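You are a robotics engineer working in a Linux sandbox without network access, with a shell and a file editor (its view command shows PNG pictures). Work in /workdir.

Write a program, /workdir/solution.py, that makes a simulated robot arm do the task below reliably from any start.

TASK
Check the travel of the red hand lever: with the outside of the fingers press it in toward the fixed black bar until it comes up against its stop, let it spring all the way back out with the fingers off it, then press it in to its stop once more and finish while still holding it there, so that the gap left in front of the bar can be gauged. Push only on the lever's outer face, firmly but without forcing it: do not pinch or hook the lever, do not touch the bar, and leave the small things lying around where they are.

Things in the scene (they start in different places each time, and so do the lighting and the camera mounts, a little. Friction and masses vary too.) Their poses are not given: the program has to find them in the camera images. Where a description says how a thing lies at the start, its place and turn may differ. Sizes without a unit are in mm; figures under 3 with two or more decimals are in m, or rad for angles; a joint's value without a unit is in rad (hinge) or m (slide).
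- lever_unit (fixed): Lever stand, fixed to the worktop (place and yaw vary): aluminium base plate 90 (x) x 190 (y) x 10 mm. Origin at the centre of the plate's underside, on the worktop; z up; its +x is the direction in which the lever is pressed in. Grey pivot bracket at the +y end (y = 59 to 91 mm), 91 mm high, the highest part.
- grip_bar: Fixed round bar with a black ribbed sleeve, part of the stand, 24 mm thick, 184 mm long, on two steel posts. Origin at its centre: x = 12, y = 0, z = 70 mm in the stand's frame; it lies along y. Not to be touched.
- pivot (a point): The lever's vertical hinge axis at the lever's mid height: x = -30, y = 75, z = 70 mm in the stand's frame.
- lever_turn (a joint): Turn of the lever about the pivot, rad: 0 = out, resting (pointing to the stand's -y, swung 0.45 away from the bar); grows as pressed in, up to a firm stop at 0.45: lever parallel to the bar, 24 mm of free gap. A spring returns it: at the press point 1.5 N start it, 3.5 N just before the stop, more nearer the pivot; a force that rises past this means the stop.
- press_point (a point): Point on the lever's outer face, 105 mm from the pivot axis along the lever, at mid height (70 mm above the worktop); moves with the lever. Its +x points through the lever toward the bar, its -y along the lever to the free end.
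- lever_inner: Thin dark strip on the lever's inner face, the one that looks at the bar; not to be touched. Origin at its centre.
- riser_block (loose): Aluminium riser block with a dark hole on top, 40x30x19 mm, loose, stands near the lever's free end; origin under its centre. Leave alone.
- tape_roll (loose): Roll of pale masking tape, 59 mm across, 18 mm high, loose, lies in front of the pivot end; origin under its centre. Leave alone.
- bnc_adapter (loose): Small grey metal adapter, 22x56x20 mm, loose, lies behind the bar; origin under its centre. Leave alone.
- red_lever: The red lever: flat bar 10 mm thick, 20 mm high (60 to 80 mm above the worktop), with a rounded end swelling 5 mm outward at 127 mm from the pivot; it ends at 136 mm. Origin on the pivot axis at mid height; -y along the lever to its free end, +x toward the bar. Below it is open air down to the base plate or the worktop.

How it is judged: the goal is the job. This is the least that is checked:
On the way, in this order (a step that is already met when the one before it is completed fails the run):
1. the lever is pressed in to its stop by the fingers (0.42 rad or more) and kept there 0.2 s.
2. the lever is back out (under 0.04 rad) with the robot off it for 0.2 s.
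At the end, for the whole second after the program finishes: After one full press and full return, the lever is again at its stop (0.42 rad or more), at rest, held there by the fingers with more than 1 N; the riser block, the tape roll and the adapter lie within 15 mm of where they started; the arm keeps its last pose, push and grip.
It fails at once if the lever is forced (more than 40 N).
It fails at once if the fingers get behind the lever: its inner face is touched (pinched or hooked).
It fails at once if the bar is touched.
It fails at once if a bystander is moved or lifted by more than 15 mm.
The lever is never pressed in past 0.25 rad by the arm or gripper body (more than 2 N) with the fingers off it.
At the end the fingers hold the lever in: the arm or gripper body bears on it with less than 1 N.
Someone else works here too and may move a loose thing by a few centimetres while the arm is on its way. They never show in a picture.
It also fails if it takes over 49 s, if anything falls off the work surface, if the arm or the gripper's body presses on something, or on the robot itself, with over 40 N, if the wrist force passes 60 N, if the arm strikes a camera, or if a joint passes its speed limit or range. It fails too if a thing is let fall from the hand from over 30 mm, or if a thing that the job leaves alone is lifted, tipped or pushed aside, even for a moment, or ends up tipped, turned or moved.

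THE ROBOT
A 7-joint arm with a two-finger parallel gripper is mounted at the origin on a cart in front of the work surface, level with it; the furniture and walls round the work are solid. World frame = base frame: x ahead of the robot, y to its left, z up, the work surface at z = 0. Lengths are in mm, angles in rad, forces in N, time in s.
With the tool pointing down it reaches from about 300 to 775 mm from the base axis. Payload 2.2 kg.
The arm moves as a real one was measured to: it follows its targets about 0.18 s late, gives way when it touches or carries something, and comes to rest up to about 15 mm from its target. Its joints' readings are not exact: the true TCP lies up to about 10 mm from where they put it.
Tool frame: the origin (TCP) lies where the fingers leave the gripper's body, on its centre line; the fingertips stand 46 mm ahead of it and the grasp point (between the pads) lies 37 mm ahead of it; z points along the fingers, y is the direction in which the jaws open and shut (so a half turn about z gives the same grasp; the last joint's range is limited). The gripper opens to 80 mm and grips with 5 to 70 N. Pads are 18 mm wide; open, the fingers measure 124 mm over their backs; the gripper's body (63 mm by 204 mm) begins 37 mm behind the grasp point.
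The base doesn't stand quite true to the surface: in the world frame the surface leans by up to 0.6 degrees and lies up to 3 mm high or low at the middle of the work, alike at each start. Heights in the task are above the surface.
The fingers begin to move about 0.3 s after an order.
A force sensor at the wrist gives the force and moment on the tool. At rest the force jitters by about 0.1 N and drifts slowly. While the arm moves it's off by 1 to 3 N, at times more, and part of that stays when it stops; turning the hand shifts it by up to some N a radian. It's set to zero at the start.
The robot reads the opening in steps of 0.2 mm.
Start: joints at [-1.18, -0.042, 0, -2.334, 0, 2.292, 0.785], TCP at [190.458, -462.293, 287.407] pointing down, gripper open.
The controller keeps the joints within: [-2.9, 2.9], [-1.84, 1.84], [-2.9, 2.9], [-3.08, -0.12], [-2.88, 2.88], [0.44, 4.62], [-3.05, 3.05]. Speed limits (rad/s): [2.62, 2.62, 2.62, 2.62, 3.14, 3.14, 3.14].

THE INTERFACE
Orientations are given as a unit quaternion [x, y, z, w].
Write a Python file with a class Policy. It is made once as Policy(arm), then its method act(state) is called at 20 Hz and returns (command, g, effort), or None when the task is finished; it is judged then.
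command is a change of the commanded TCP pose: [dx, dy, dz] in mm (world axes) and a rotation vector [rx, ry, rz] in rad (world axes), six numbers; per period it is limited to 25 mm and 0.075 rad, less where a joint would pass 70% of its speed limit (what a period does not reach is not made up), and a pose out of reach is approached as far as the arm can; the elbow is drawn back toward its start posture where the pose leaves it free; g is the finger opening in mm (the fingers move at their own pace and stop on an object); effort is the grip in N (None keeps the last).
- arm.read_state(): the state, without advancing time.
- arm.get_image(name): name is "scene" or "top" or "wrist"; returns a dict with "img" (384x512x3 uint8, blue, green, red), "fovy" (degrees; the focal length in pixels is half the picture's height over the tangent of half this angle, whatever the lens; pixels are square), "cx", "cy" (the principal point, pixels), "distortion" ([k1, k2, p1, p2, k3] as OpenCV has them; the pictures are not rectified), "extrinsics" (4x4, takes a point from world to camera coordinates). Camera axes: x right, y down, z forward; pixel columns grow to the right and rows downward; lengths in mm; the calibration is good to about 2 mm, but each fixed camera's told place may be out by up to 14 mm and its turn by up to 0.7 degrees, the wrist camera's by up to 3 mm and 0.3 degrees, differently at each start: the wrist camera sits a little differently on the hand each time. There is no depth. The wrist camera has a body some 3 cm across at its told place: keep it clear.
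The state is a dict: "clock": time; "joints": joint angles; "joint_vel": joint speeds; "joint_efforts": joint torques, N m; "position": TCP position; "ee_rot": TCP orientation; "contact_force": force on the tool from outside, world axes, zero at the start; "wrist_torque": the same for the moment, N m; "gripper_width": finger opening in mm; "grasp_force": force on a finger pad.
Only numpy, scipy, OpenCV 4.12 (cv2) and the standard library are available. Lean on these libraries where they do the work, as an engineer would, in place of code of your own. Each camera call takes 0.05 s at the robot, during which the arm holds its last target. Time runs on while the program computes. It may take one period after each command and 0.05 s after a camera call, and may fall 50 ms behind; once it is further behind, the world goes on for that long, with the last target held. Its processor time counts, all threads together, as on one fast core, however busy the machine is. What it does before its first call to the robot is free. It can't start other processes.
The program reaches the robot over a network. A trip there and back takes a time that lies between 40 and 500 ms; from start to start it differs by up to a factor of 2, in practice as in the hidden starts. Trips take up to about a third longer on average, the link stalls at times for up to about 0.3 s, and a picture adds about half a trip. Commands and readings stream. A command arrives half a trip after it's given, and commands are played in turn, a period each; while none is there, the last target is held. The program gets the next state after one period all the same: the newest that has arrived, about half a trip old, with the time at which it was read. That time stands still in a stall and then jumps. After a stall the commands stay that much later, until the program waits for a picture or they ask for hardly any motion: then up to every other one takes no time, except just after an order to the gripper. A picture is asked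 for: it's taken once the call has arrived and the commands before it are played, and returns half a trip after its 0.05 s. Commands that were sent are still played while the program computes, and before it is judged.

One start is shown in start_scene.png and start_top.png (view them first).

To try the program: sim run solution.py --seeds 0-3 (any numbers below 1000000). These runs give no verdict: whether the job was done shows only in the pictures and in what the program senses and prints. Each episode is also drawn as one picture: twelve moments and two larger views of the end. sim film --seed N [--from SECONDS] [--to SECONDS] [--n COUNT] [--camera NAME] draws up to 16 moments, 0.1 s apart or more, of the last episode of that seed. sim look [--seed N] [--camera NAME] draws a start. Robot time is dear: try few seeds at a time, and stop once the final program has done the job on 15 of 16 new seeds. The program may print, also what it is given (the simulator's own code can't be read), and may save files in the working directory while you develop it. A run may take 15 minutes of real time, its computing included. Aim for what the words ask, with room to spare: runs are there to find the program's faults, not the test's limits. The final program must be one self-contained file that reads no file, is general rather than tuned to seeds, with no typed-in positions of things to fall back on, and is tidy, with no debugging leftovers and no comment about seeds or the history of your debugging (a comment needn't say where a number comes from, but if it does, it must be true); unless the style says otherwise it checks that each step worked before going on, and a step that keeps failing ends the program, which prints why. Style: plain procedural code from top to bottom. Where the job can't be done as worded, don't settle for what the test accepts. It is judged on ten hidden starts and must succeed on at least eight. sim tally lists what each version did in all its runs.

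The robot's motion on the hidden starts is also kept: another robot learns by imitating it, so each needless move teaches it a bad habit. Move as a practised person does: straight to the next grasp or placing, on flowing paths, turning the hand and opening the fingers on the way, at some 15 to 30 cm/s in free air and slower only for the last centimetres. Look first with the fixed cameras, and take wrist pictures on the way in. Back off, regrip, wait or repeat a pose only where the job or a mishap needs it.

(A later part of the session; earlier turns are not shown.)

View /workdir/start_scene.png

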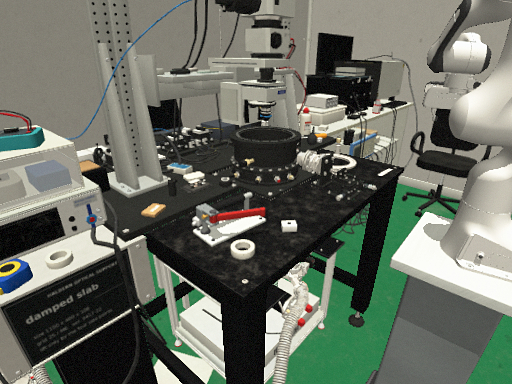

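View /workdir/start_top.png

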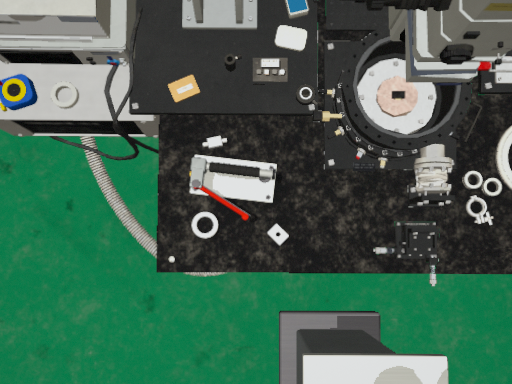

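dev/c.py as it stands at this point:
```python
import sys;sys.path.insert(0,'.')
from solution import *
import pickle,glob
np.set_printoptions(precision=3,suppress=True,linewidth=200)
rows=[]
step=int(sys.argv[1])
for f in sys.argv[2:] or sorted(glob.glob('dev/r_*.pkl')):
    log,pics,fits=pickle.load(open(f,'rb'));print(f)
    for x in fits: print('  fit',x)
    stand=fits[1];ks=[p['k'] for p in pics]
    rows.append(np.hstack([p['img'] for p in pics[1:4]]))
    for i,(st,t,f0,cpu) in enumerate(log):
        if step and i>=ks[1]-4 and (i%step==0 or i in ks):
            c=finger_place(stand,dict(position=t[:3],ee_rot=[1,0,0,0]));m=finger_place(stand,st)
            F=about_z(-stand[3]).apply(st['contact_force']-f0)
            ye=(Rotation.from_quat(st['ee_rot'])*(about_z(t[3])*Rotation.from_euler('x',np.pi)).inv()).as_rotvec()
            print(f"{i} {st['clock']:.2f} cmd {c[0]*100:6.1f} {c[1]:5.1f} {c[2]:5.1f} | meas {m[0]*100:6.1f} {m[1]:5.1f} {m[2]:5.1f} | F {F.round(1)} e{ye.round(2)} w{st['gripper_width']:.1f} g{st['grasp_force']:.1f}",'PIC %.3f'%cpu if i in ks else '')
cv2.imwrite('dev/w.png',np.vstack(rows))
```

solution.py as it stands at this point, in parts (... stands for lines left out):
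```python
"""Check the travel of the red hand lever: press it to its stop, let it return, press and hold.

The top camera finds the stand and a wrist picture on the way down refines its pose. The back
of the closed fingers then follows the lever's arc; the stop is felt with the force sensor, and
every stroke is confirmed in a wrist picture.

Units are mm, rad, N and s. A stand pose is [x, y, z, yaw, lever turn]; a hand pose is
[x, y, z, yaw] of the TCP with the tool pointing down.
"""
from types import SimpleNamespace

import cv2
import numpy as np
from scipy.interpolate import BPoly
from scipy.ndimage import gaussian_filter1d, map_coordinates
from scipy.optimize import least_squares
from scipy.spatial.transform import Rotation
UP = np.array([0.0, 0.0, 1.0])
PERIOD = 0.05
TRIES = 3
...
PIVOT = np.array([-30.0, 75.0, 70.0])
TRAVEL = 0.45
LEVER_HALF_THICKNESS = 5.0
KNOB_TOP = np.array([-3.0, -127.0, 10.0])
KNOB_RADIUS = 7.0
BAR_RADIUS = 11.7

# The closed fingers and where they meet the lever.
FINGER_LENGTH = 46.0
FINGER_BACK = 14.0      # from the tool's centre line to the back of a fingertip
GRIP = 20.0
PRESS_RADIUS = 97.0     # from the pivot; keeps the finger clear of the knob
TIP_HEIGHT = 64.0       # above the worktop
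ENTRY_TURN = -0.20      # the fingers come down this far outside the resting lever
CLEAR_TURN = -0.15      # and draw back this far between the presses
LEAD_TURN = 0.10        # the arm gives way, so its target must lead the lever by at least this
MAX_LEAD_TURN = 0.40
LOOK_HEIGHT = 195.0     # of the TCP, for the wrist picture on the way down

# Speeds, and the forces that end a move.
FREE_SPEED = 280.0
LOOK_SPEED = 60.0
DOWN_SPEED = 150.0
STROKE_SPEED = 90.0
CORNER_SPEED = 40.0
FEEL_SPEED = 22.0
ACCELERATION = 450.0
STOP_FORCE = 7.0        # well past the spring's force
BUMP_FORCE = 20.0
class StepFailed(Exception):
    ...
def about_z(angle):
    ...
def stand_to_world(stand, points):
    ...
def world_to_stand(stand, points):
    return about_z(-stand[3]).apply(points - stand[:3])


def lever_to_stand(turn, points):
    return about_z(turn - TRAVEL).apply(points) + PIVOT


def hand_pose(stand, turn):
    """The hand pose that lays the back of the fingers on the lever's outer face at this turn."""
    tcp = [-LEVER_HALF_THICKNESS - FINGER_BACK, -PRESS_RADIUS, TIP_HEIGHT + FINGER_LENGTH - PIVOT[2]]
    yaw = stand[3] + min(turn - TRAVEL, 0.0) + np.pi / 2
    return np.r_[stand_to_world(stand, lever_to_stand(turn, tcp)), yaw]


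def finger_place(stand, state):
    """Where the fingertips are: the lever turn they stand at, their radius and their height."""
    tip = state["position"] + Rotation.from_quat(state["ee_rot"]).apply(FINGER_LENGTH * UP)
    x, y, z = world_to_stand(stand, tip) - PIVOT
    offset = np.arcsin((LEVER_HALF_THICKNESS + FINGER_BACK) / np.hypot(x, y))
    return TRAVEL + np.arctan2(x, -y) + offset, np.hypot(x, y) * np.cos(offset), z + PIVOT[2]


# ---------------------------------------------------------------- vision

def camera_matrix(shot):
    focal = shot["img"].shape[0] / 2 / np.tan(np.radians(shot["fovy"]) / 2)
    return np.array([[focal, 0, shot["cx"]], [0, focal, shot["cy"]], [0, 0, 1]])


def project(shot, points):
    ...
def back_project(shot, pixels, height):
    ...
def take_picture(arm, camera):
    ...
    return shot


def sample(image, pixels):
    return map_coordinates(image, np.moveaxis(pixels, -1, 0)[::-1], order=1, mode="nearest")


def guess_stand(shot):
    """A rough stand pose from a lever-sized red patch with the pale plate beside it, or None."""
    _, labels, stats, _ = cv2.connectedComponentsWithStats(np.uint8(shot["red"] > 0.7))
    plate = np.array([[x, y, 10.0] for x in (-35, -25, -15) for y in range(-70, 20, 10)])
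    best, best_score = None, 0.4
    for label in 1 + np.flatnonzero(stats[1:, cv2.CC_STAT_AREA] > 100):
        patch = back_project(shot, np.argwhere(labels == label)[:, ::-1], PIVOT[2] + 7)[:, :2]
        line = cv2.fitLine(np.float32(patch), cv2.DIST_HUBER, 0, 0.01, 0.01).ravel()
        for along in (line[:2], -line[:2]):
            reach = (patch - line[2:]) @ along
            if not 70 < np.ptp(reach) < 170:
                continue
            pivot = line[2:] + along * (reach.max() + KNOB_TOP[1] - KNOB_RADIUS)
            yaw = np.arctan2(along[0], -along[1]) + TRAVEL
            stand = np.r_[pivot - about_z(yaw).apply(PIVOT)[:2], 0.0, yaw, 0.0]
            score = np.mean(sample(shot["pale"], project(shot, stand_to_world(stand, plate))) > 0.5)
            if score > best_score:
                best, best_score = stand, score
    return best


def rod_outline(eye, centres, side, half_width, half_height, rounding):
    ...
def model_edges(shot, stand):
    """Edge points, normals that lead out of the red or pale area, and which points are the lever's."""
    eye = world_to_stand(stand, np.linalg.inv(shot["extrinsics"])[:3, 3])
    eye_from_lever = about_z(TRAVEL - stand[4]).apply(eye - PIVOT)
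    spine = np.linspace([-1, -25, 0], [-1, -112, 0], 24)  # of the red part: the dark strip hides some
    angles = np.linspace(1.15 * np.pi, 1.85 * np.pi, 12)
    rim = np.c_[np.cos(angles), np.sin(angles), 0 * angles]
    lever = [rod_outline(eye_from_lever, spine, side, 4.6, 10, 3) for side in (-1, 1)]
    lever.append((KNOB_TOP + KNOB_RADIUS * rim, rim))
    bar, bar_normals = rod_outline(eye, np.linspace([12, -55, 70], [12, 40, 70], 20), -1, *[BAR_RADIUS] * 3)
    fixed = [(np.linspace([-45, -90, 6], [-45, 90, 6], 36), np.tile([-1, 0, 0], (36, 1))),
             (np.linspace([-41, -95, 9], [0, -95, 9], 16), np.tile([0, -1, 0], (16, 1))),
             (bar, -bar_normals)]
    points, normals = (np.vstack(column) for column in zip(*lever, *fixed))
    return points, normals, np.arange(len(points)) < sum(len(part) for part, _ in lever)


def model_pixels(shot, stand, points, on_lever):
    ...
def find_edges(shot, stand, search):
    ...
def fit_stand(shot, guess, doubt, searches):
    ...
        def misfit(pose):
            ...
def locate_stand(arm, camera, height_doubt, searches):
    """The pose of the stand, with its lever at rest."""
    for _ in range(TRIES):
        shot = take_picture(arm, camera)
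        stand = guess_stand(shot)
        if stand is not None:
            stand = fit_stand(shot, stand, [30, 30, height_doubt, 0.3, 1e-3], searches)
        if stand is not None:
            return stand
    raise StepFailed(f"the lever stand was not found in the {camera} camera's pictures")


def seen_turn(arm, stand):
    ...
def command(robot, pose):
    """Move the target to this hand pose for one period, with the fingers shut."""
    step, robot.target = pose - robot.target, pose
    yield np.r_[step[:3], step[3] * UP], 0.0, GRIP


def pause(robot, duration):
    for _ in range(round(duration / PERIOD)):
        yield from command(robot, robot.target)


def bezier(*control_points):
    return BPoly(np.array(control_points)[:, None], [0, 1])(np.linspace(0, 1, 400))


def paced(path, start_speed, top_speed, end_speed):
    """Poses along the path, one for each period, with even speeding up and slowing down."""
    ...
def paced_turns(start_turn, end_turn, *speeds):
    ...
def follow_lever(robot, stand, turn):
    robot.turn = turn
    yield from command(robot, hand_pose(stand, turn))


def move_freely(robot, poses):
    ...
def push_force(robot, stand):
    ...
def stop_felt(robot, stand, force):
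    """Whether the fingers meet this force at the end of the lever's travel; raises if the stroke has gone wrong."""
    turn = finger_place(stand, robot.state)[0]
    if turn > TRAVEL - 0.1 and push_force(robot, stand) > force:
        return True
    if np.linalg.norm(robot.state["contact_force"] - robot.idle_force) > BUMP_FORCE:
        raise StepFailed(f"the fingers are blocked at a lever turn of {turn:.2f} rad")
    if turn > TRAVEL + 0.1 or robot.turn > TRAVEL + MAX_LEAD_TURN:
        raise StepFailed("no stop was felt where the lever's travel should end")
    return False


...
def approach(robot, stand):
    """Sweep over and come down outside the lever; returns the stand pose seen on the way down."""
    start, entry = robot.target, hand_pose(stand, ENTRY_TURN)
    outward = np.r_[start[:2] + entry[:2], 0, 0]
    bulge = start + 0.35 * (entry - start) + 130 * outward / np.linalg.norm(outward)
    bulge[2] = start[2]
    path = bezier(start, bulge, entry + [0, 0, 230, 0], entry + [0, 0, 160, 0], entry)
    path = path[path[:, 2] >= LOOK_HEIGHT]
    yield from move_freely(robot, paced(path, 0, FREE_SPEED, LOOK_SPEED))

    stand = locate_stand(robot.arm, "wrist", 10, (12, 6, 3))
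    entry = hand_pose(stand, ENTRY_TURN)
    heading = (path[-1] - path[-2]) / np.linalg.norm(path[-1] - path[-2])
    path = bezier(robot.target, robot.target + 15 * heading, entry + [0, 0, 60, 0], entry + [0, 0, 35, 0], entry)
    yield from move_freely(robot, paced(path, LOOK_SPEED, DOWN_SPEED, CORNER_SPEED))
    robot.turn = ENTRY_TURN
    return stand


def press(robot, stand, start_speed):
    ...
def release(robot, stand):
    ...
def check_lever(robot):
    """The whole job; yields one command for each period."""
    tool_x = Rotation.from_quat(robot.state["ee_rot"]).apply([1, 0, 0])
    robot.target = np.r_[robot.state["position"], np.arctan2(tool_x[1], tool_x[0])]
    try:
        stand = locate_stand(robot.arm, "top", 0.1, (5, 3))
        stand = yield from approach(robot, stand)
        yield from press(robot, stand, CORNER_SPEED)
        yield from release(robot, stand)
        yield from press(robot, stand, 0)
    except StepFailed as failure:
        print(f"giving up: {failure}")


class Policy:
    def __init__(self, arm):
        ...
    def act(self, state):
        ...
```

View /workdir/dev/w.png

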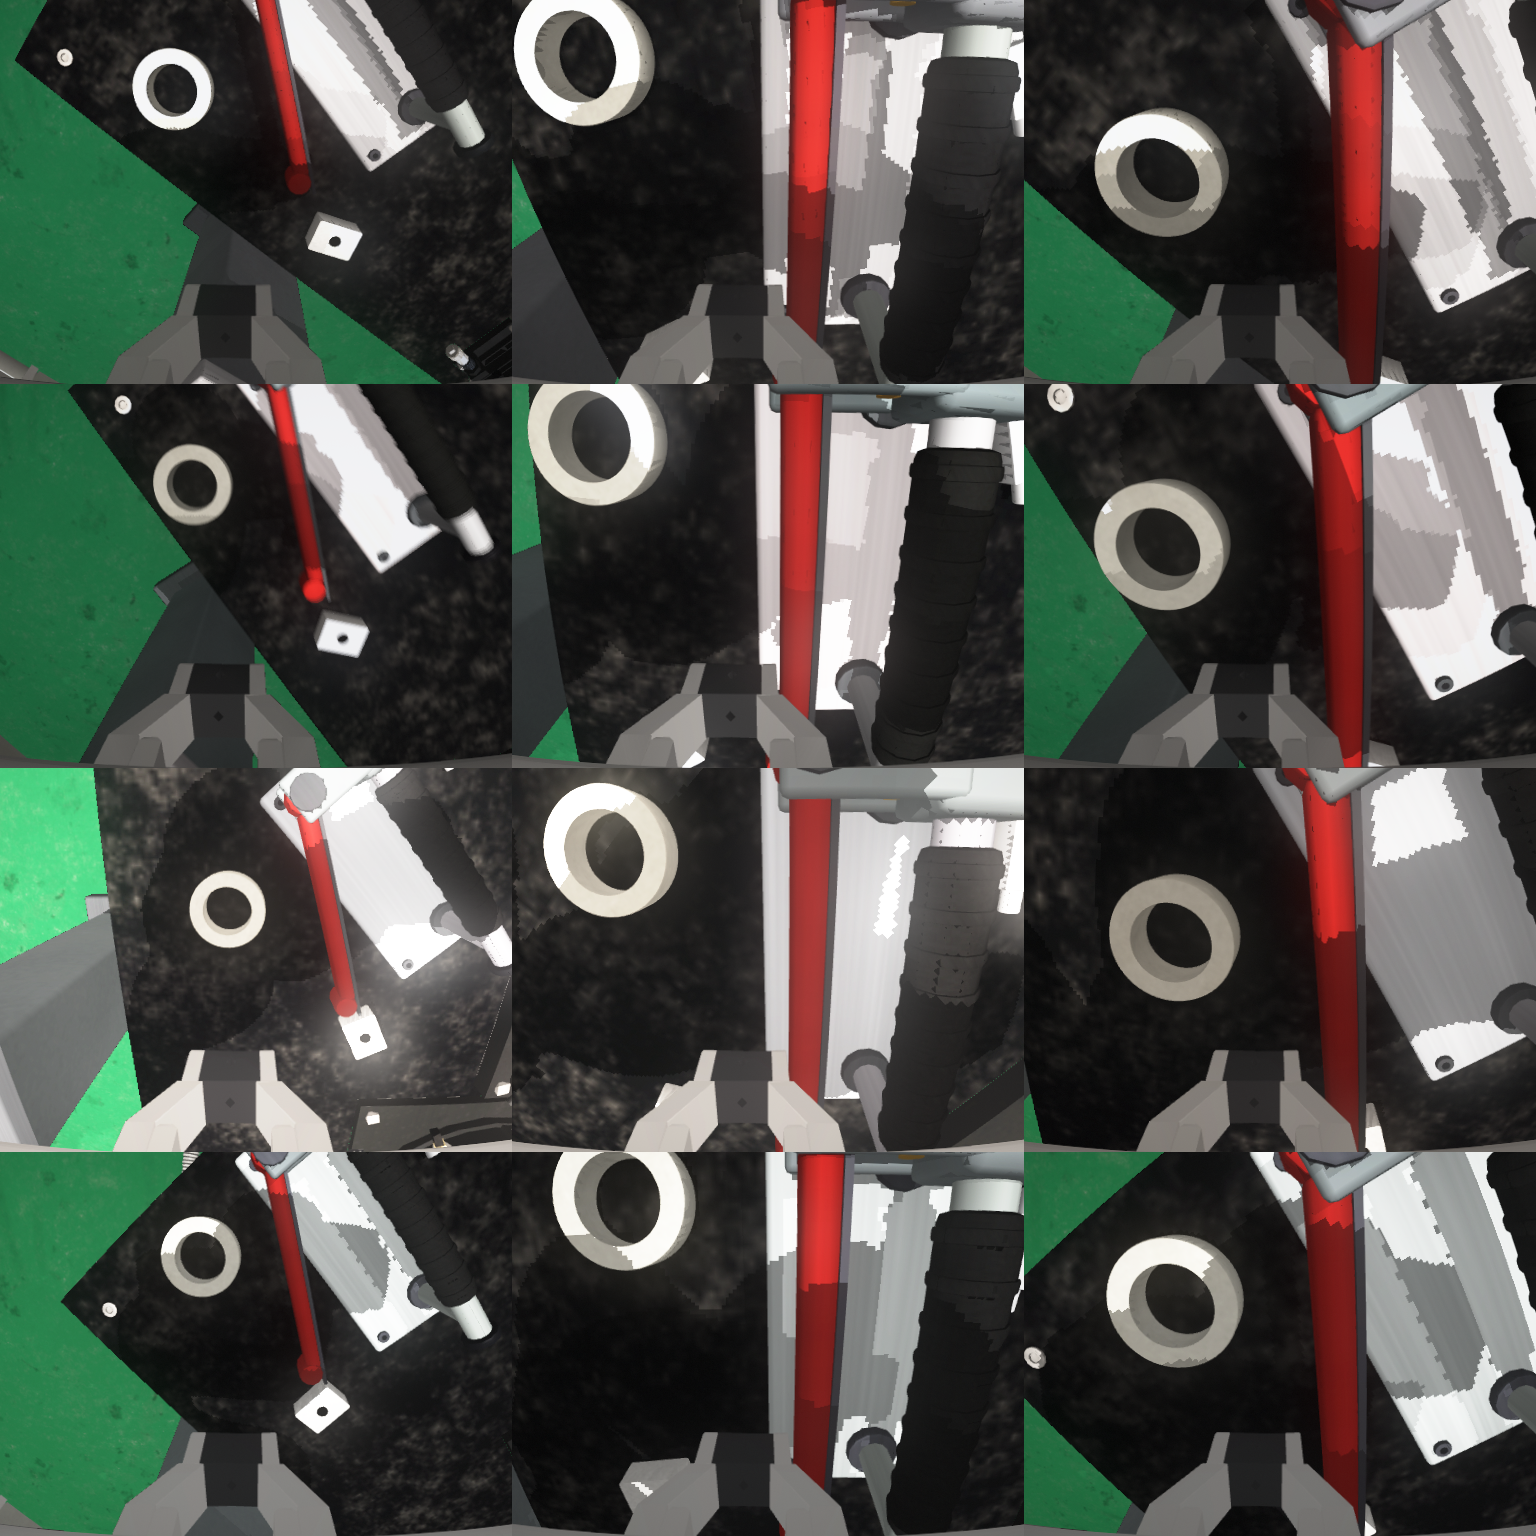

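```bash
cd /workdir; cp solution.py dev/v2.py; python3 - <<'E'
s=open('solution.py').read()
def rep(a,b):
    global s
    assert s.count(a)==1,a
    s=s.replace(a,b)
rep("""[x, y, z, yaw] of the TCP with the tool pointing down.""","""[x, y, z, yaw, lean] of the TCP, where a lean of 0 has the tool pointing straight down.""")
rep('''FINGER_LENGTH = 46.0
FINGER_BACK = 14.0      # from the tool's centre line to the back of a fingertip
GRIP = 20.0
''','''FINGER_BACK = np.array([0.0, 14.0, 46.0])  # the back of the leading fingertip, in the tool frame
LEAN = 0.30             # the fingers taper: this lays their back flat on the lever's face
GRIP = 20.0
''')
rep("TIP_HEIGHT = 64.0       # above the worktop","PRESS_HEIGHT = 67.0     # of the fingertip above the worktop")
i=s.index("def hand_pose(");j=s.index("# ---------------------------------------------------------------- vision")
s=s[:i]+'''def tool_rotation(yaw, lean):
    return Rotation.from_euler("xz", [np.pi - lean, yaw])


def hand_pose(stand, turn):
    """The hand pose that lays the back of the fingers on the lever's outer face at this turn."""
    face = lever_to_stand(turn, [-LEVER_HALF_THICKNESS, -PRESS_RADIUS, PRESS_HEIGHT - PIVOT[2]])
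    yaw = stand[3] + min(turn - TRAVEL, 0.0) + np.pi / 2
    return np.r_[stand_to_world(stand, face) - tool_rotation(yaw, LEAN).apply(FINGER_BACK), yaw, LEAN]


def finger_place(stand, state):
    """Where the fingertips are: the lever turn they stand at, their radius and their height."""
    tip = state["position"] + Rotation.from_quat(state["ee_rot"]).apply(FINGER_BACK)
    x, y, z = world_to_stand(stand, tip) - PIVOT
    offset = np.arcsin(LEVER_HALF_THICKNESS / np.hypot(x, y))
    return TRAVEL + np.arctan2(x, -y) + offset, np.hypot(x, y) * np.cos(offset), z + PIVOT[2]


'''+s[j:]
rep('''    bar, bar_normals = rod_outline(eye, np.linspace([12, -55, 70], [12, 40, 70], 20), -1, *[BAR_RADIUS] * 3)
    fixed = [(np.linspace([-45, -90, 6], [-45, 90, 6], 36), np.tile([-1, 0, 0], (36, 1))),
             (np.linspace([-41, -95, 9], [0, -95, 9], 16), np.tile([0, -1, 0], (16, 1))),
             (bar, -bar_normals)]
    points, normals = (np.vstack(column) for column in zip(*lever, *fixed))
''','''
    front = np.linspace([-45, -90, 6], [-45, 90, 6], 36), np.tile([-1, 0, 0], (36, 1))
    end = np.linspace([-41, -95, 9], [0, -95, 9], 16), np.tile([0, -1, 0], (16, 1))
    back = np.linspace([45, -70, 9], [45, 40, 9], 20), np.tile([1, 0, 0], (20, 1))
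    bar, bar_normals = rod_outline(eye, np.linspace([12, -55, 70], [12, 40, 70], 20), -1, *[BAR_RADIUS] * 3)
    if bar_normals[0] @ (back[0][0] - bar[0]) < 0:  # the bar hides the plate's back edge
        back = bar, -bar_normals

    points, normals = (np.vstack(column) for column in zip(*lever, front, end, back))
''')
rep('''    step, robot.target = pose - robot.target, pose
    yield np.r_[step[:3], step[3] * UP], 0.0, GRIP
''','''    shift = pose[:3] - robot.target[:3]
    swing = tool_rotation(*pose[3:]) * tool_rotation(*robot.target[3:]).inv()
    robot.target = pose
    yield np.r_[shift, swing.as_rotvec()], 0.0, GRIP
''')
rep("def guess_stand(shot):","def guess_stand(shot, red_level):")
rep('shot["red"] > 0.7','shot["red"] > red_level')
rep('''    for _ in range(TRIES):
        shot = take_picture(arm, camera)
        stand = guess_stand(shot)
''','''    for red_level in (0.7, 0.5, 0.35):
        shot = take_picture(arm, camera)
        stand = guess_stand(shot, red_level)
''')
rep("""        if stand is not None:
            return stand
    raise""","""        if stand is not None and abs(stand[2]) < 16:
            return stand
    raise""")
rep("turn > TRAVEL - 0.1 and push","turn > TRAVEL - 0.2 and push")
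rep("np.r_[start[:2] + entry[:2], 0, 0]","np.r_[start[:2] + entry[:2], 0, 0, 0]")
rep("entry + [0, 0, 230, 0], entry + [0, 0, 160, 0], entry)","raised(entry, 230), raised(entry, 160), entry)")
rep("entry + [0, 0, 60, 0], entry + [0, 0, 35, 0], entry)","raised(entry, 60), raised(entry, 35), entry)")
rep("def bezier(",'''def raised(pose, height):
    return pose + [0, 0, height, 0, 0]


def bezier(''')
rep("np.arctan2(tool_x[1], tool_x[0])]","np.arctan2(tool_x[1], tool_x[0]), 0.0]")
rep('''    robot.turn = turn
    yield from command(robot, hand_pose(stand, turn))
''','''    robot.turn = turn
    lead = max(turn - TRAVEL, 0.0) * PRESS_RADIUS
    yield from command(robot, raised(hand_pose(stand, turn), LEAD_LIFT * lead))
''')
rep("MAX_LEAD_TURN = 0.40\n","MAX_LEAD_TURN = 0.40\nLEAD_LIFT = 0.15        # mm up for each mm of lead, as the pushing arm also bears down\n")
rep("LEAD_TURN = 0.10 ","LEAD_TURN = 0.12 ")
rep("LOOK_HEIGHT = 195.0","LOOK_HEIGHT = 195.0")
open('solution.py','w').write(s)
t=open('dev/c.py').read()
t=t.replace("ee_rot=[1,0,0,0]","ee_rot=tool_rotation(*t[3:]).as_quat()").replace("(about_z(t[3])*Rotation.from_euler('x',np.pi))","tool_rotation(*t[3:])")
open('dev/c.py','w').write(t)
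E
python3 - <<'E'
import sys;sys.path.insert(0,'/workdir')
from solution import *
import pickle,glob
np.set_printoptions(precision=3,suppress=True)
st=np.array([500,300,0,0,0.]);h=hand_pose(st,.45);print(h,tool_rotation(*h[3:]).as_matrix())
class A:
    def __init__(s,p): s.p=p
    def get_image(s,n): return s.p
for f in sorted(glob.glob('/workdir/dev/r_*.pkl')):
    log,pics,fits=pickle.load(open(f,'rb'));st=locate_stand(A(pics[1]),'',10,(12,6,3));print(st,[round(seen_turn(A(p),st),3) for p in pics[2:]])
E
mv dev/r_*.pkl dev/old; cat solution.py dev/logtail.py > dev/logged.py; sim run dev/logged.py --seeds 17-20; python3 dev/c.py 5
```

View /workdir/dev/w.png

```text
[438.031 278.    106.808   1.571   0.3  ] [[ 0.     0.955  0.296]
 [ 1.    -0.    -0.   ]
 [ 0.     0.296 -0.955]]
[518.001 293.01    4.276  -0.15   -0.008] [np.float64(0.447), np.float64(-0.006), np.float64(0.446), np.float64(0.448)]
[500.499 332.627   4.568   0.143  -0.008] [np.float64(0.448), np.float64(-0.002), np.float64(0.449), np.float64(0.451)]
[561.149 348.213   5.366   0.754  -0.   ] [np.float64(0.454), np.float64(-0.003), np.float64(0.454), np.float64(0.455)]
[570.478 371.011   5.233   0.004  -0.006] [np.float64(0.446), np.float64(-0.004), np.float64(0.446), np.float64(0.447)]
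seed 17: ran (11.38 s)
  peaks (forces smoothed over 0.04 s; joint_speed as a share of its limit): {'wrist_N': 22.04, 'joint_speed': 0.5}
  printed:
    pressed to the stop: lever at 0.469 rad, held with 16.7 N
    sprung back: lever at -0.015 rad, fingers 12 mm off it
    pressed to the stop: lever at 0.465 rad, held with 16.0 N
    done at 8.475
    1.5 s later 0.46554925530164376 15.446854636613422
    /workdir/dev/r_28638.pkl
seed 18: ran (12.31 s)
  peaks (forces smoothed over 0.04 s; joint_speed as a share of its limit): {'wrist_N': 15.21, 'joint_speed': 0.38}
  printed:
    pressed to the stop: lever at 0.459 rad, held with 12.9 N
    sprung back: lever at -0.003 rad, fingers 15 mm off it
    pressed to the stop: lever at 0.458 rad, held with 11.8 N
    done at 9.4
    1.5 s later 0.45783350311157994 10.814302525008777
    /workdir/dev/r_28954.pkl
seed 19: ran (12.38 s)
  peaks (forces smoothed over 0.04 s; joint_speed as a share of its limit): {'wrist_N': 18.98, 'joint_speed': 0.44}
  printed:
    pressed to the stop: lever at 0.464 rad, held with 13.7 N
    sprung back: lever at -0.008 rad, fingers 15 mm off it
    pressed to the stop: lever at 0.457 rad, held with 10.7 N
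    done at 9.4667
    1.5 s later 0.4608782107083148 11.9092636031576
    /workdir/dev/r_28193.pkl
seed 20: ran (11.74 s)
  peaks (forces smoothed over 0.04 s; joint_speed as a share of its limit): {'wrist_N': 20.26, 'joint_speed': 0.52}
  printed:
    pressed to the stop: lever at 0.474 rad, held with 17.8 N
    sprung back: lever at -0.002 rad, fingers 12 mm off it
    pressed to the stop: lever at 0.463 rad, held with 13.5 N
    done at 8.8417
    1.5 s later 0.46847430809726576 15.251638933252844
    /workdir/dev/r_24380.pkl
seed 17 drawn, picture: /workdir/pics/film_21_17.png
seed 18 drawn, picture: /workdir/pics/film_21_18.png
seed 19 drawn, picture: /workdir/pics/film_21_19.png
seed 20 drawn, picture: /workdir/pics/film_21_20.png
4 run
dev/r_24380.pkl
  fit [515.832 281.306   0.002   0.295  -0.   ]
  fit [524.96  295.232   4.564   0.304   0.   ]
  fit [526.862 288.819   1.132   0.303   0.474]
  fit [525.593 294.391   3.533   0.316  -0.002]
  fit [524.235 298.556   3.221   0.309   0.463]
  fit [525.192 297.161   2.548   0.308   0.468]
65 3.35 cmd  -21.2 123.1 158.4 | meas  -16.7 193.2 220.7 | F [-0.7 -0.6  0.8] e[-0.01  0.   -0.17] w0.5 g0.0 
68 3.50 cmd  -22.0 119.2 147.5 | meas  -19.8 162.6 200.8 | F [-2.  -2.3 -0.2] e[-0.02 -0.01 -0.09] w0.5 g0.0 PIC 0.027
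70 3.88 cmd  -22.0 113.6 138.7 | meas  -25.4 131.5 151.9 | F [-1.1 -1.9  0.1] e[-0.01  0.01 -0.01] w0.5 g0.0 
75 4.12 cmd  -20.3  99.0 105.4 | meas  -24.1 124.5 143.1 | F [-1.3 -2.9  0. ] e[-0.02  0.01 -0.01] w0.5 g0.0 
80 4.37 cmd  -20.0  97.0  73.2 | meas  -25.4 111.0 118.3 | F [-1.  -1.5 -0.7] e[-0.02 -0.    0.  ] w0.5 g0.0 
85 4.62 cmd   -9.4  97.0  67.0 | meas  -24.6 107.2  79.2 | F [-0.4 -1.3 -1.9] e[-0.01  0.01 -0.1 ] w0.5 g0.0 
90 4.87 cmd   13.0  97.0  67.0 | meas  -18.5 103.3  65.8 | F [-2.1 -1.2 -1.4] e[-0.01  0.01 -0.26] w0.5 g0.0 
95 5.12 cmd   35.4  97.0  67.0 | meas    2.5 101.4  68.9 | F [-2.8 -1.2 -0.9] e[-0.01  0.01 -0.27] w0.5 g1.0 
100 5.37 cmd   55.3  97.0  68.5 | meas   19.8 101.6  68.9 | F [-5.4 -3.   0.1] e[-0.01  0.01 -0.15] w0.5 g1.4 
105 5.62 cmd   61.5  97.0  69.4 | meas   39.2 101.5  69.1 | F [-5.5 -3.8  1.4] e[-0.01  0.01 -0.03] w0.5 g2.0 
109 5.82 cmd   62.7  97.0  69.6 | meas   43.8 101.4  69.0 | F [-14.3  -5.    5.8] e[-0.01  0.01 -0.02] w0.5 g6.5 PIC 0.016
110 5.99 cmd   61.8  97.0  69.4 | meas   44.1 101.4  68.9 | F [-17.8  -6.2  10.5] e[-0.01  0.02 -0.01] w0.5 g8.1 
115 6.24 cmd   43.7  97.0  67.0 | meas   44.0 101.5  68.9 | F [-15.3  -5.1  10.3] e[-0.02  0.02 -0.  ] w0.5 g7.1 
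120 6.49 cmd   10.6  97.0  67.0 | meas   41.5 101.5  66.9 | F [-4.5 -3.3  3.1] e[-0.01  0.01  0.32] w0.5 g1.8 
125 6.75 cmd  -12.8  97.0  67.0 | meas   14.0  95.9  54.7 | F [-4.3 -1.6 -1. ] e[-0.    0.02  0.29] w0.5 g0.8 
130 6.99 cmd  -15.0  97.0  67.0 | meas  -12.7  89.3  57.2 | F [-2.6 -1.3  0.2] e[-0.01  0.01  0.09] w0.5 g0.0 
132 7.09 cmd  -15.0  97.0  67.0 | meas  -15.4  88.6  59.5 | F [-2.2 -1.2 -1. ] e[-0.    0.    0.05] w0.5 g0.0 PIC 0.017
135 7.37 cmd  -10.0  97.0  67.0 | meas  -10.6  94.0  60.3 | F [-0.3 -0.1 -0.1] e[-0.    0.   -0.02] w0.5 g0.0 
140 7.61 cmd   12.2  97.0  67.0 | meas   -8.8  95.0  60.5 | F [-0.2 -0.2 -0.9] e[-0.01  0.   -0.23] w0.5 g0.0 
145 7.87 cmd   35.0  97.0  67.0 | meas    5.9  95.2  64.7 | F [-1.1  3.4 -2.1] e[-0.01 -0.   -0.27] w0.5 g1.1 
150 8.12 cmd   55.3  97.0  68.5 | meas   20.1  97.2  65.5 | F [-2.8  2.7 -0.3] e[-0.01  0.01 -0.14] w0.5 g1.4 
155 8.36 cmd   61.5  97.0  69.4 | meas   37.3  97.7  65.6 | F [-3.2  1.3  0.5] e[-0.01  0.01 -0.02] w0.5 g1.9 
160 8.61 cmd   64.9  97.0  69.9 | meas   44.0  97.7  65.7 | F [-9.4 -0.6  3. ] e[-0.    0.01 -0.01] w0.5 g4.9 
161 8.66 cmd   64.9  97.0  69.9 | meas   44.1  97.7  65.6 | F [-10.2  -0.7   4. ] e[-0.    0.02 -0.01] w0.5 g5.3 PIC 0.018
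165 9.00 cmd   64.9  97.0  69.9 | meas   44.5  97.6  65.5 | F [-14.5  -2.2   8.2] e[-0.    0.02 -0.01] w0.5 g7.4 
170 9.25 cmd   64.9  97.0  69.9 | meas   44.7  97.6  65.5 | F [-15.5  -2.8   9. ] e[-0.01  0.02 -0.01] w0.5 g7.9 
175 9.50 cmd   64.9  97.0  69.9 | meas   44.7  97.6  65.6 | F [-15.6  -2.7   9.1] e[-0.01  0.03 -0.01] w0.5 g7.9 
180 9.74 cmd   64.9  97.0  69.9 | meas   44.7  97.6  65.6 | F [-15.3  -2.7   9.2] e[-0.01  0.03 -0.01] w0.5 g7.8 
185 9.99 cmd   64.9  97.0  69.9 | meas   44.8  97.6  65.6 | F [-15.2  -2.8   9.1] e[-0.01  0.03 -0.01] w0.5 g7.8 
190 10.24 cmd   64.9  97.0  69.9 | meas   44.8  97.6  65.7 | F [-15.2  -2.6   9.2] e[-0.01  0.03 -0.01] w0.5 g7.8 
dev/r_28193.pkl
  fit [536.167 387.392  -0.002   0.113   0.   ]
  fit [533.285 372.532   3.305   0.119  -0.001]
  fit [532.202 373.787   0.676   0.117   0.464]
  fit [533.329 371.158   3.232   0.12   -0.008]
  fit [532.517 372.693   2.583   0.121   0.457]
  fit [532.762 373.176   2.002   0.12    0.461]
75 3.85 cmd  -21.8  90.5 152.0 | meas  -11.2 147.9 213.1 | F [-0.3  1.4 -2.2] e[-0.01  0.   -0.1 ] w0.5 g0.0 
76 3.91 cmd  -22.2  89.7 148.7 | meas  -14.2 136.0 205.0 | F [-0.5  0.  -1. ] e[-0.01  0.   -0.08] w0.5 g0.0 PIC 0.029
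80 4.38 cmd  -21.4  93.0 125.5 | meas  -24.2 100.6 147.4 | F [-0.8  0.  -0.1] e[-0.01  0.03 -0.01] w0.5 g0.0 
85 4.64 cmd  -20.1  96.8  89.7 | meas  -21.6  97.7 134.7 | F [-0.1  0.4  1. ] e[-0.01  0.01 -0.  ] w0.5 g0.0 
90 4.89 cmd  -20.0  97.0  67.0 | meas  -19.4 100.4  98.3 | F [-0.8 -0.4 -0.3] e[-0.01  0.01  0.01] w0.5 g0.0 
95 5.14 cmd   -0.5  97.0  67.0 | meas  -20.9 105.1  67.4 | F [ 1.   1.  -0.3] e[-0.01  0.02 -0.19] w0.5 g0.0 
100 5.39 cmd   22.0  97.0  67.0 | meas   -7.1  98.3  65.7 | F [2.7 0.1 1.1] e[-0.01  0.01 -0.28] w0.5 g0.0 
105 5.63 cmd   44.4  97.0  67.0 | meas   13.3  97.3  66.8 | F [-2.6  0.7 -0.4] e[-0.01  0.01 -0.3 ] w0.5 g1.4 
110 5.89 cmd   58.1  97.0  68.9 | meas   31.3  98.0  66.9 | F [-2.7  5.5  1.2] e[-0.    0.01 -0.07] w0.5 g1.7 
115 6.14 cmd   63.8  97.0  69.7 | meas   42.2  97.9  67.0 | F [-2.6  1.6  0.2] e[-0.01  0.01 -0.01] w0.5 g2.1 
120 6.39 cmd   66.1  97.0  70.1 | meas   43.8  97.8  66.8 | F [-10.7  -2.    8.1] e[-0.01  0.02 -0.01] w0.5 g6.0 PIC 0.018
125 6.78 cmd   52.1  97.0  68.0 | meas   44.2  97.7  66.9 | F [-14.7  -3.4  10.3] e[-0.01  0.02 -0.01] w0.5 g8.0 
130 7.03 cmd   18.7  97.0  67.0 | meas   43.2  97.7  66.8 | F [-4.1 -0.8  6.1] e[-0.01  0.02  0.25] w0.5 g3.0 
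135 7.28 cmd  -10.0  97.0  67.0 | meas   27.7  96.1  59.9 | F [-0.4 -0.4  0.6] e[-0.    0.01  0.38] w0.5 g1.2 
140 7.53 cmd  -15.0  97.0  67.0 | meas  -10.2  93.4  56.7 | F [0.4 1.2 1.5] e[-0.    0.01  0.14] w0.5 g0.0 
143 7.67 cmd  -15.0  97.0  67.0 | meas  -20.4  94.8  59.0 | F [0.5 1.4 0.6] e[-0.    0.01  0.06] w0.5 g0.0 PIC 0.019
145 7.92 cmd  -12.7  97.0  67.0 | meas  -14.7  96.9  60.3 | F [-0.6  0.  -0.5] e[-0.    0.    0.01] w0.5 g0.0 
150 8.18 cmd    7.6  97.0  67.0 | meas  -12.2  97.8  60.5 | F [-0.2  0.4  0.2] e[-0.   0.  -0.2] w0.5 g0.0 
155 8.43 cmd   30.4  97.0  67.0 | meas    1.1  93.7  63.6 | F [-2.2  2.3 -2.7] e[-0.01  0.   -0.28] w0.5 g1.2 
160 8.68 cmd   52.5  97.0  68.1 | meas   21.6  94.5  64.1 | F [-2.6  2.9 -0.1] e[-0.    0.01 -0.21] w0.5 g1.5 
165 8.93 cmd   60.4  97.0  69.2 | meas   37.1  97.7  64.9 | F [-3.6  2.9 -2.3] e[-0.    0.01 -0.03] w0.5 g1.8 
170 9.18 cmd   64.9  97.0  69.9 | meas   43.6  98.2  65.2 | F [-7.6  0.1  1.2] e[-0.01  0.01 -0.01] w0.5 g3.4 
172 9.28 cmd   64.9  97.0  69.9 | meas   43.8  98.2  65.3 | F [-9.1 -0.2  0.9] e[-0.01  0.01 -0.01] w0.5 g4.4 PIC 0.019
175 9.57 cmd   64.9  97.0  69.9 | meas   44.0  98.1  65.3 | F [-10.9  -1.2   2. ] e[-0.    0.02 -0.01] w0.5 g5.4 
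180 9.82 cmd   64.9  97.0  69.9 | meas   44.1  98.0  65.2 | F [-11.5  -2.2   3. ] e[-0.    0.02 -0.01] w0.5 g5.7 
185 10.07 cmd   64.9  97.0  69.9 | meas   44.2  98.0  65.3 | F [-11.9  -2.6   3. ] e[-0.    0.02 -0.01] w0.5 g5.9 
190 10.32 cmd   64.9  97.0  69.9 | meas   44.2  98.0  65.4 | F [-12.   -2.6   2.5] e[-0.01  0.02 -0.01] w0.5 g5.9 
195 10.57 cmd   64.9  97.0  69.9 | meas   44.2  98.0  65.4 | F [-11.8  -2.5   2.6] e[-0.01  0.03 -0.01] w0.5 g5.9 
200 10.82 cmd   64.9  97.0  69.9 | meas   44.3  98.0  65.5 | F [-11.9  -2.2   2.3] e[-0.01  0.03 -0.01] w0.5 g5.8 
dev/r_28638.pkl
  fit [472.71  228.566  -0.      0.127   0.   ]
  fit [493.749 221.403   4.816   0.148  -0.01 ]
  fit [488.241 235.434   0.856   0.138   0.469]
  fit [493.23  218.809   2.245   0.156  -0.015]
  fit [490.337 222.697   2.842   0.142   0.465]
  fit [490.789 223.347   2.47    0.141   0.466]
60 3.10 cmd  -35.5 112.9 163.7 | meas  -22.4 158.3 211.5 | F [1.2 2.4 0.9] e[-0.01 -0.01 -0.11] w0.5 g0.0 
64 3.30 cmd  -38.3 108.1 147.1 | meas  -33.9 131.7 180.8 | F [-0.2  0.1 -1.4] e[-0.02 -0.01 -0.03] w0.5 g0.0 PIC 0.026
65 3.48 cmd  -37.4 106.5 142.9 | meas  -38.2 122.8 157.2 | F [-0.1  0.1 -1.7] e[-0.02 -0.   -0.01] w0.5 g0.0 
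70 3.73 cmd  -23.8  98.3 112.3 | meas  -38.0 116.6 146.5 | F [-0.1 -0.   0.7] e[-0.02  0.   -0.02] w0.5 g0.0 
75 3.98 cmd  -20.0  97.0  77.8 | meas  -27.9 110.2 128.0 | F [-0.4 -1.6 -0.4] e[-0.03 -0.02  0.  ] w0.5 g0.0 
80 4.23 cmd  -13.8  97.0  67.0 | meas  -20.4 108.6  90.3 | F [-0.4  1.1 -0.4] e[-0.02 -0.01 -0.05] w0.5 g0.0 
85 4.48 cmd    8.5  97.0  67.0 | meas  -19.6 105.0  67.5 | F [-0.8  0.5 -1.1] e[-0.01  0.01 -0.24] w0.5 g0.0 
90 4.73 cmd   30.9  97.0  67.0 | meas   -0.6 102.8  69.4 | F [-0.3  2.2 -2.4] e[-0.01  0.   -0.29] w0.5 g1.0 
95 4.98 cmd   52.6  97.0  68.1 | meas   16.1 102.7  69.3 | F [-3.4  0.2  0.6] e[-0.01  0.01 -0.21] w0.5 g1.5 
100 5.23 cmd   60.4  97.0  69.2 | meas   35.3 102.5  69.4 | F [-3.9 -0.3  2.4] e[-0.01  0.01 -0.04] w0.5 g2.0 
104 5.43 cmd   61.5  97.0  69.4 | meas   41.2 102.3  69.1 | F [-16.3  -3.5  13.3] e[-0.02  0.01 -0.02] w0.5 g8.1 PIC 0.019
105 5.62 cmd   60.7  97.0  69.3 | meas   41.3 102.3  69.2 | F [-16.7  -4.1  12.9] e[-0.02  0.02 -0.02] w0.5 g8.3 
110 5.87 cmd   40.7  97.0  67.0 | meas   41.1 102.2  69.2 | F [-14.9  -3.6  12.4] e[-0.02  0.02  0.03] w0.5 g7.4 
115 6.12 cmd    5.9  97.0  67.0 | meas   38.9 101.6  67.5 | F [-4.3 -1.4  3.3] e[-0.01  0.01  0.37] w0.5 g1.9 
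120 6.37 cmd  -14.1  97.0  67.0 | meas   29.6  99.4  62.2 | F [-1.7 -1.4  2.1] e[0.01 0.02 0.44] w0.5 g1.6 
125 6.62 cmd  -15.0  97.0  67.0 | meas   -3.5  93.7  55.9 | F [-0.7  1.4 -0.5] e[0.   0.02 0.16] w0.5 g0.0 
126 6.67 cmd  -15.0  97.0  67.0 | meas   -9.0  92.3  56.4 | F [-1.4  0.6 -0.1] e[-0.    0.02  0.12] w0.5 g0.0 PIC 0.017
130 7.14 cmd   -6.0  97.0  67.0 | meas  -11.1  94.4  60.4 | F [-0.8  0.1  0.3] e[-0.    0.01 -0.07] w0.5 g0.0 
135 7.39 cmd   16.7  97.0  67.0 | meas   -7.2  94.9  61.2 | F [0.1 1.1 0.9] e[-0.01  0.01 -0.25] w0.5 g0.0 
140 7.64 cmd   39.5  97.0  67.0 | meas    6.5  95.4  64.5 | F [-2.  3. -1.] e[-0.01  0.01 -0.28] w0.5 g1.2 
145 7.89 cmd   57.0  97.0  68.7 | meas   22.5  97.2  66.0 | F [-2.4  2.8 -1.9] e[-0.    0.01 -0.11] w0.5 g1.6 
150 8.14 cmd   62.7  97.0  69.6 | meas   39.9  97.0  66.3 | F [-3.6  0.5  0.5] e[-0.    0.02 -0.02] w0.5 g2.1 
153 8.29 cmd   62.7  97.0  69.6 | meas   41.3  96.9  66.0 | F [-14.7  -1.6   9.1] e[-0.01  0.02 -0.01] w0.5 g7.2 PIC 0.017
155 8.53 cmd   62.7  97.0  69.6 | meas   41.4  96.9  66.0 | F [-15.9  -1.6  10.7] e[-0.    0.02 -0.01] w0.5 g7.8 
160 8.78 cmd   62.7  97.0  69.6 | meas   41.4  96.8  66.0 | F [-16.1  -1.9  10.9] e[-0.    0.02 -0.01] w0.5 g7.8 
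165 9.03 cmd   62.7  97.0  69.6 | meas   41.5  96.8  66.0 | F [-15.8  -2.2  10.7] e[-0.01  0.03 -0.01] w0.5 g7.7 
170 9.28 cmd   62.7  97.0  69.6 | meas   41.5  96.8  66.1 | F [-15.8  -1.7  10.7] e[-0.01  0.03 -0.01] w0.5 g7.7 
175 9.53 cmd   62.7  97.0  69.6 | meas   41.6  96.7  66.2 | F [-15.6  -1.8  10.8] e[-0.01  0.03 -0.01] w0.5 g7.7 
180 9.78 cmd   62.7  97.0  69.6 | meas   41.6  96.7  66.2 | F [-15.7  -1.9  10.8] e[-0.01  0.03 -0.01] w0.5 g7.7 
dev/r_28954.pkl
  fit [512.731 322.542  -0.     -0.133   0.   ]
  fit [514.729 311.107   5.31   -0.123   0.   ]
  fit [514.75  311.535   4.568  -0.122   0.459]
  fit [514.812 309.879   4.816  -0.121  -0.003]
  fit [514.891 311.397   5.349  -0.12    0.458]
  fit [515.087 311.308   5.383  -0.12    0.458]
70 3.59 cmd  -22.8  98.4 157.7 | meas    7.0 186.2 228.8 | F [ 0.6 -1.   0.9] e[ 0.    0.   -0.18] w0.5 g0.0 
73 3.74 cmd  -25.3  95.7 146.8 | meas   -2.1 151.7 214.0 | F [ 0.9 -1.2 -0.2] e[-0.01 -0.01 -0.1 ] w0.5 g0.0 PIC 0.033
75 4.20 cmd  -25.0  95.0 137.2 | meas  -24.1 108.0 150.6 | F [ 2.2 -0.6 -1.5] e[-0.01  0.02 -0.01] w0.5 g0.0 
80 4.45 cmd  -20.6  96.7 103.0 | meas  -23.1 104.0 140.1 | F [ 0.6 -1.3  0.3] e[-0.01  0.02 -0.01] w0.5 g0.0 
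85 4.69 cmd  -20.0  97.0  72.8 | meas  -19.9 103.3 112.7 | F [ 1.5 -1.4  0.5] e[-0.01  0.01  0.  ] w0.5 g0.0 
90 4.94 cmd   -9.4  97.0  67.0 | meas  -19.2 107.5  76.6 | F [-0.7 -0.3 -0.5] e[-0.01  0.02 -0.1 ] w0.5 g0.0 
95 5.20 cmd   13.0  97.0  67.0 | meas  -14.0 102.4  65.2 | F [-1.3 -0.  -0.6] e[-0.01  0.01 -0.26] w0.5 g0.0 
100 5.44 cmd   35.4  97.0  67.0 | meas    7.7  96.0  64.9 | F [-4.7 -0.7  1.1] e[-0.    0.01 -0.29] w0.5 g1.3 
105 5.70 cmd   55.3  97.0  68.5 | meas   26.5  95.9  64.8 | F [-3.2 -0.5 -1.5] e[-0.    0.01 -0.15] w0.5 g1.7 
110 5.95 cmd   61.5  97.0  69.4 | meas   40.1  96.5  65.0 | F [-4.4  3.3 -1.5] e[ 0.    0.01 -0.02] w0.5 g1.9 
115 6.19 cmd   64.9  97.0  69.9 | meas   43.4  96.4  64.8 | F [-8.6  0.5  2.8] e[-0.    0.02 -0.01] w0.5 g3.9 
116 6.24 cmd   64.9  97.0  69.9 | meas   43.5  96.3  64.8 | F [-10.   -0.4   4.7] e[-0.    0.02 -0.01] w0.5 g4.7 PIC 0.020
120 6.58 cmd   56.2  97.0  68.6 | meas   43.9  96.1  64.8 | F [-13.4  -3.    7. ] e[-0.01  0.02 -0.01] w0.5 g6.5 
125 6.83 cmd   25.0  97.0  67.0 | meas   43.1  96.1  64.8 | F [-6.4 -1.3  5.3] e[-0.01  0.01  0.2 ] w0.5 g2.8 
130 7.07 cmd   -6.2  97.0  67.0 | meas   29.7  95.2  61.5 | F [-4.2 -1.8  1.3] e[0.   0.01 0.36] w0.5 g1.5 
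135 7.32 cmd  -15.0  97.0  67.0 | meas   -9.8  96.6  59.7 | F [-1.8 -1.1 -1.5] e[0.   0.01 0.16] w0.5 g0.0 
139 7.52 cmd  -15.0  97.0  67.0 | meas  -20.1  99.1  60.8 | F [-1.2  0.1  0.3] e[0.   0.01 0.05] w0.5 g0.0 PIC 0.017
140 7.68 cmd  -14.2  97.0  67.0 | meas  -16.0  99.6  61.1 | F [0. 0. 0.] e[0.   0.01 0.02] w0.5 g0.0 
145 7.94 cmd    3.1  97.0  67.0 | meas  -12.5 100.2  61.3 | F [-0.4 -0.2 -0.1] e[-0.    0.01 -0.16] w0.5 g0.0 
150 8.18 cmd   25.8  97.0  67.0 | meas   -2.3  94.9  63.5 | F [-0.2  1.4  0. ] e[-0.01  0.   -0.27] w0.5 g0.0 
155 8.44 cmd   48.6  97.0  67.5 | meas   19.2  94.6  63.5 | F [-2.2  1.9 -2.7] e[-0.    0.01 -0.24] w0.5 g1.5 
160 8.68 cmd   59.3  97.0  69.1 | meas   37.7  95.6  63.9 | F [-3.5  3.5 -1.8] e[ 0.    0.01 -0.05] w0.5 g1.9 
165 8.94 cmd   64.9  97.0  69.9 | meas   43.2  97.2  64.8 | F [-5.1  1.4 -1.1] e[-0.    0.01 -0.01] w0.5 g2.6 
170 9.19 cmd   66.1  97.0  70.1 | meas   43.9  97.2  64.8 | F [-10.3  -0.3  -0. ] e[-0.    0.02 -0.01] w0.5 g5.2 PIC 0.019
175 9.60 cmd   66.1  97.0  70.1 | meas   44.0  97.0  64.8 | F [-11.9  -2.5   2.6] e[-0.    0.02 -0.01] w0.5 g6.0 
180 9.85 cmd   66.1  97.0  70.1 | meas   44.0  97.0  64.8 | F [-11.5  -1.8   1.8] e[-0.    0.02 -0.01] w0.5 g5.7 
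185 10.10 cmd   66.1  97.0  70.1 | meas   44.0  96.9  64.9 | F [-11.2  -1.8   1.5] e[-0.    0.02 -0.01] w0.5 g5.6 
190 10.36 cmd   66.1  97.0  70.1 | meas   44.0  96.9  64.9 | F [-11.3  -1.7   1.4] e[-0.01  0.02 -0.01] w0.5 g5.6 
195 10.60 cmd   66.1  97.0  70.1 | meas   44.0  96.9  65.0 | F [-11.   -1.5   1.3] e[-0.01  0.02 -0.01] w0.5 g5.6 
200 10.86 cmd   66.1  97.0  70.1 | meas   44.0  96.9  65.0 | F [-10.8  -1.5   1.3] e[-0.01  0.03 -0.01] w0.5 g5.5
```

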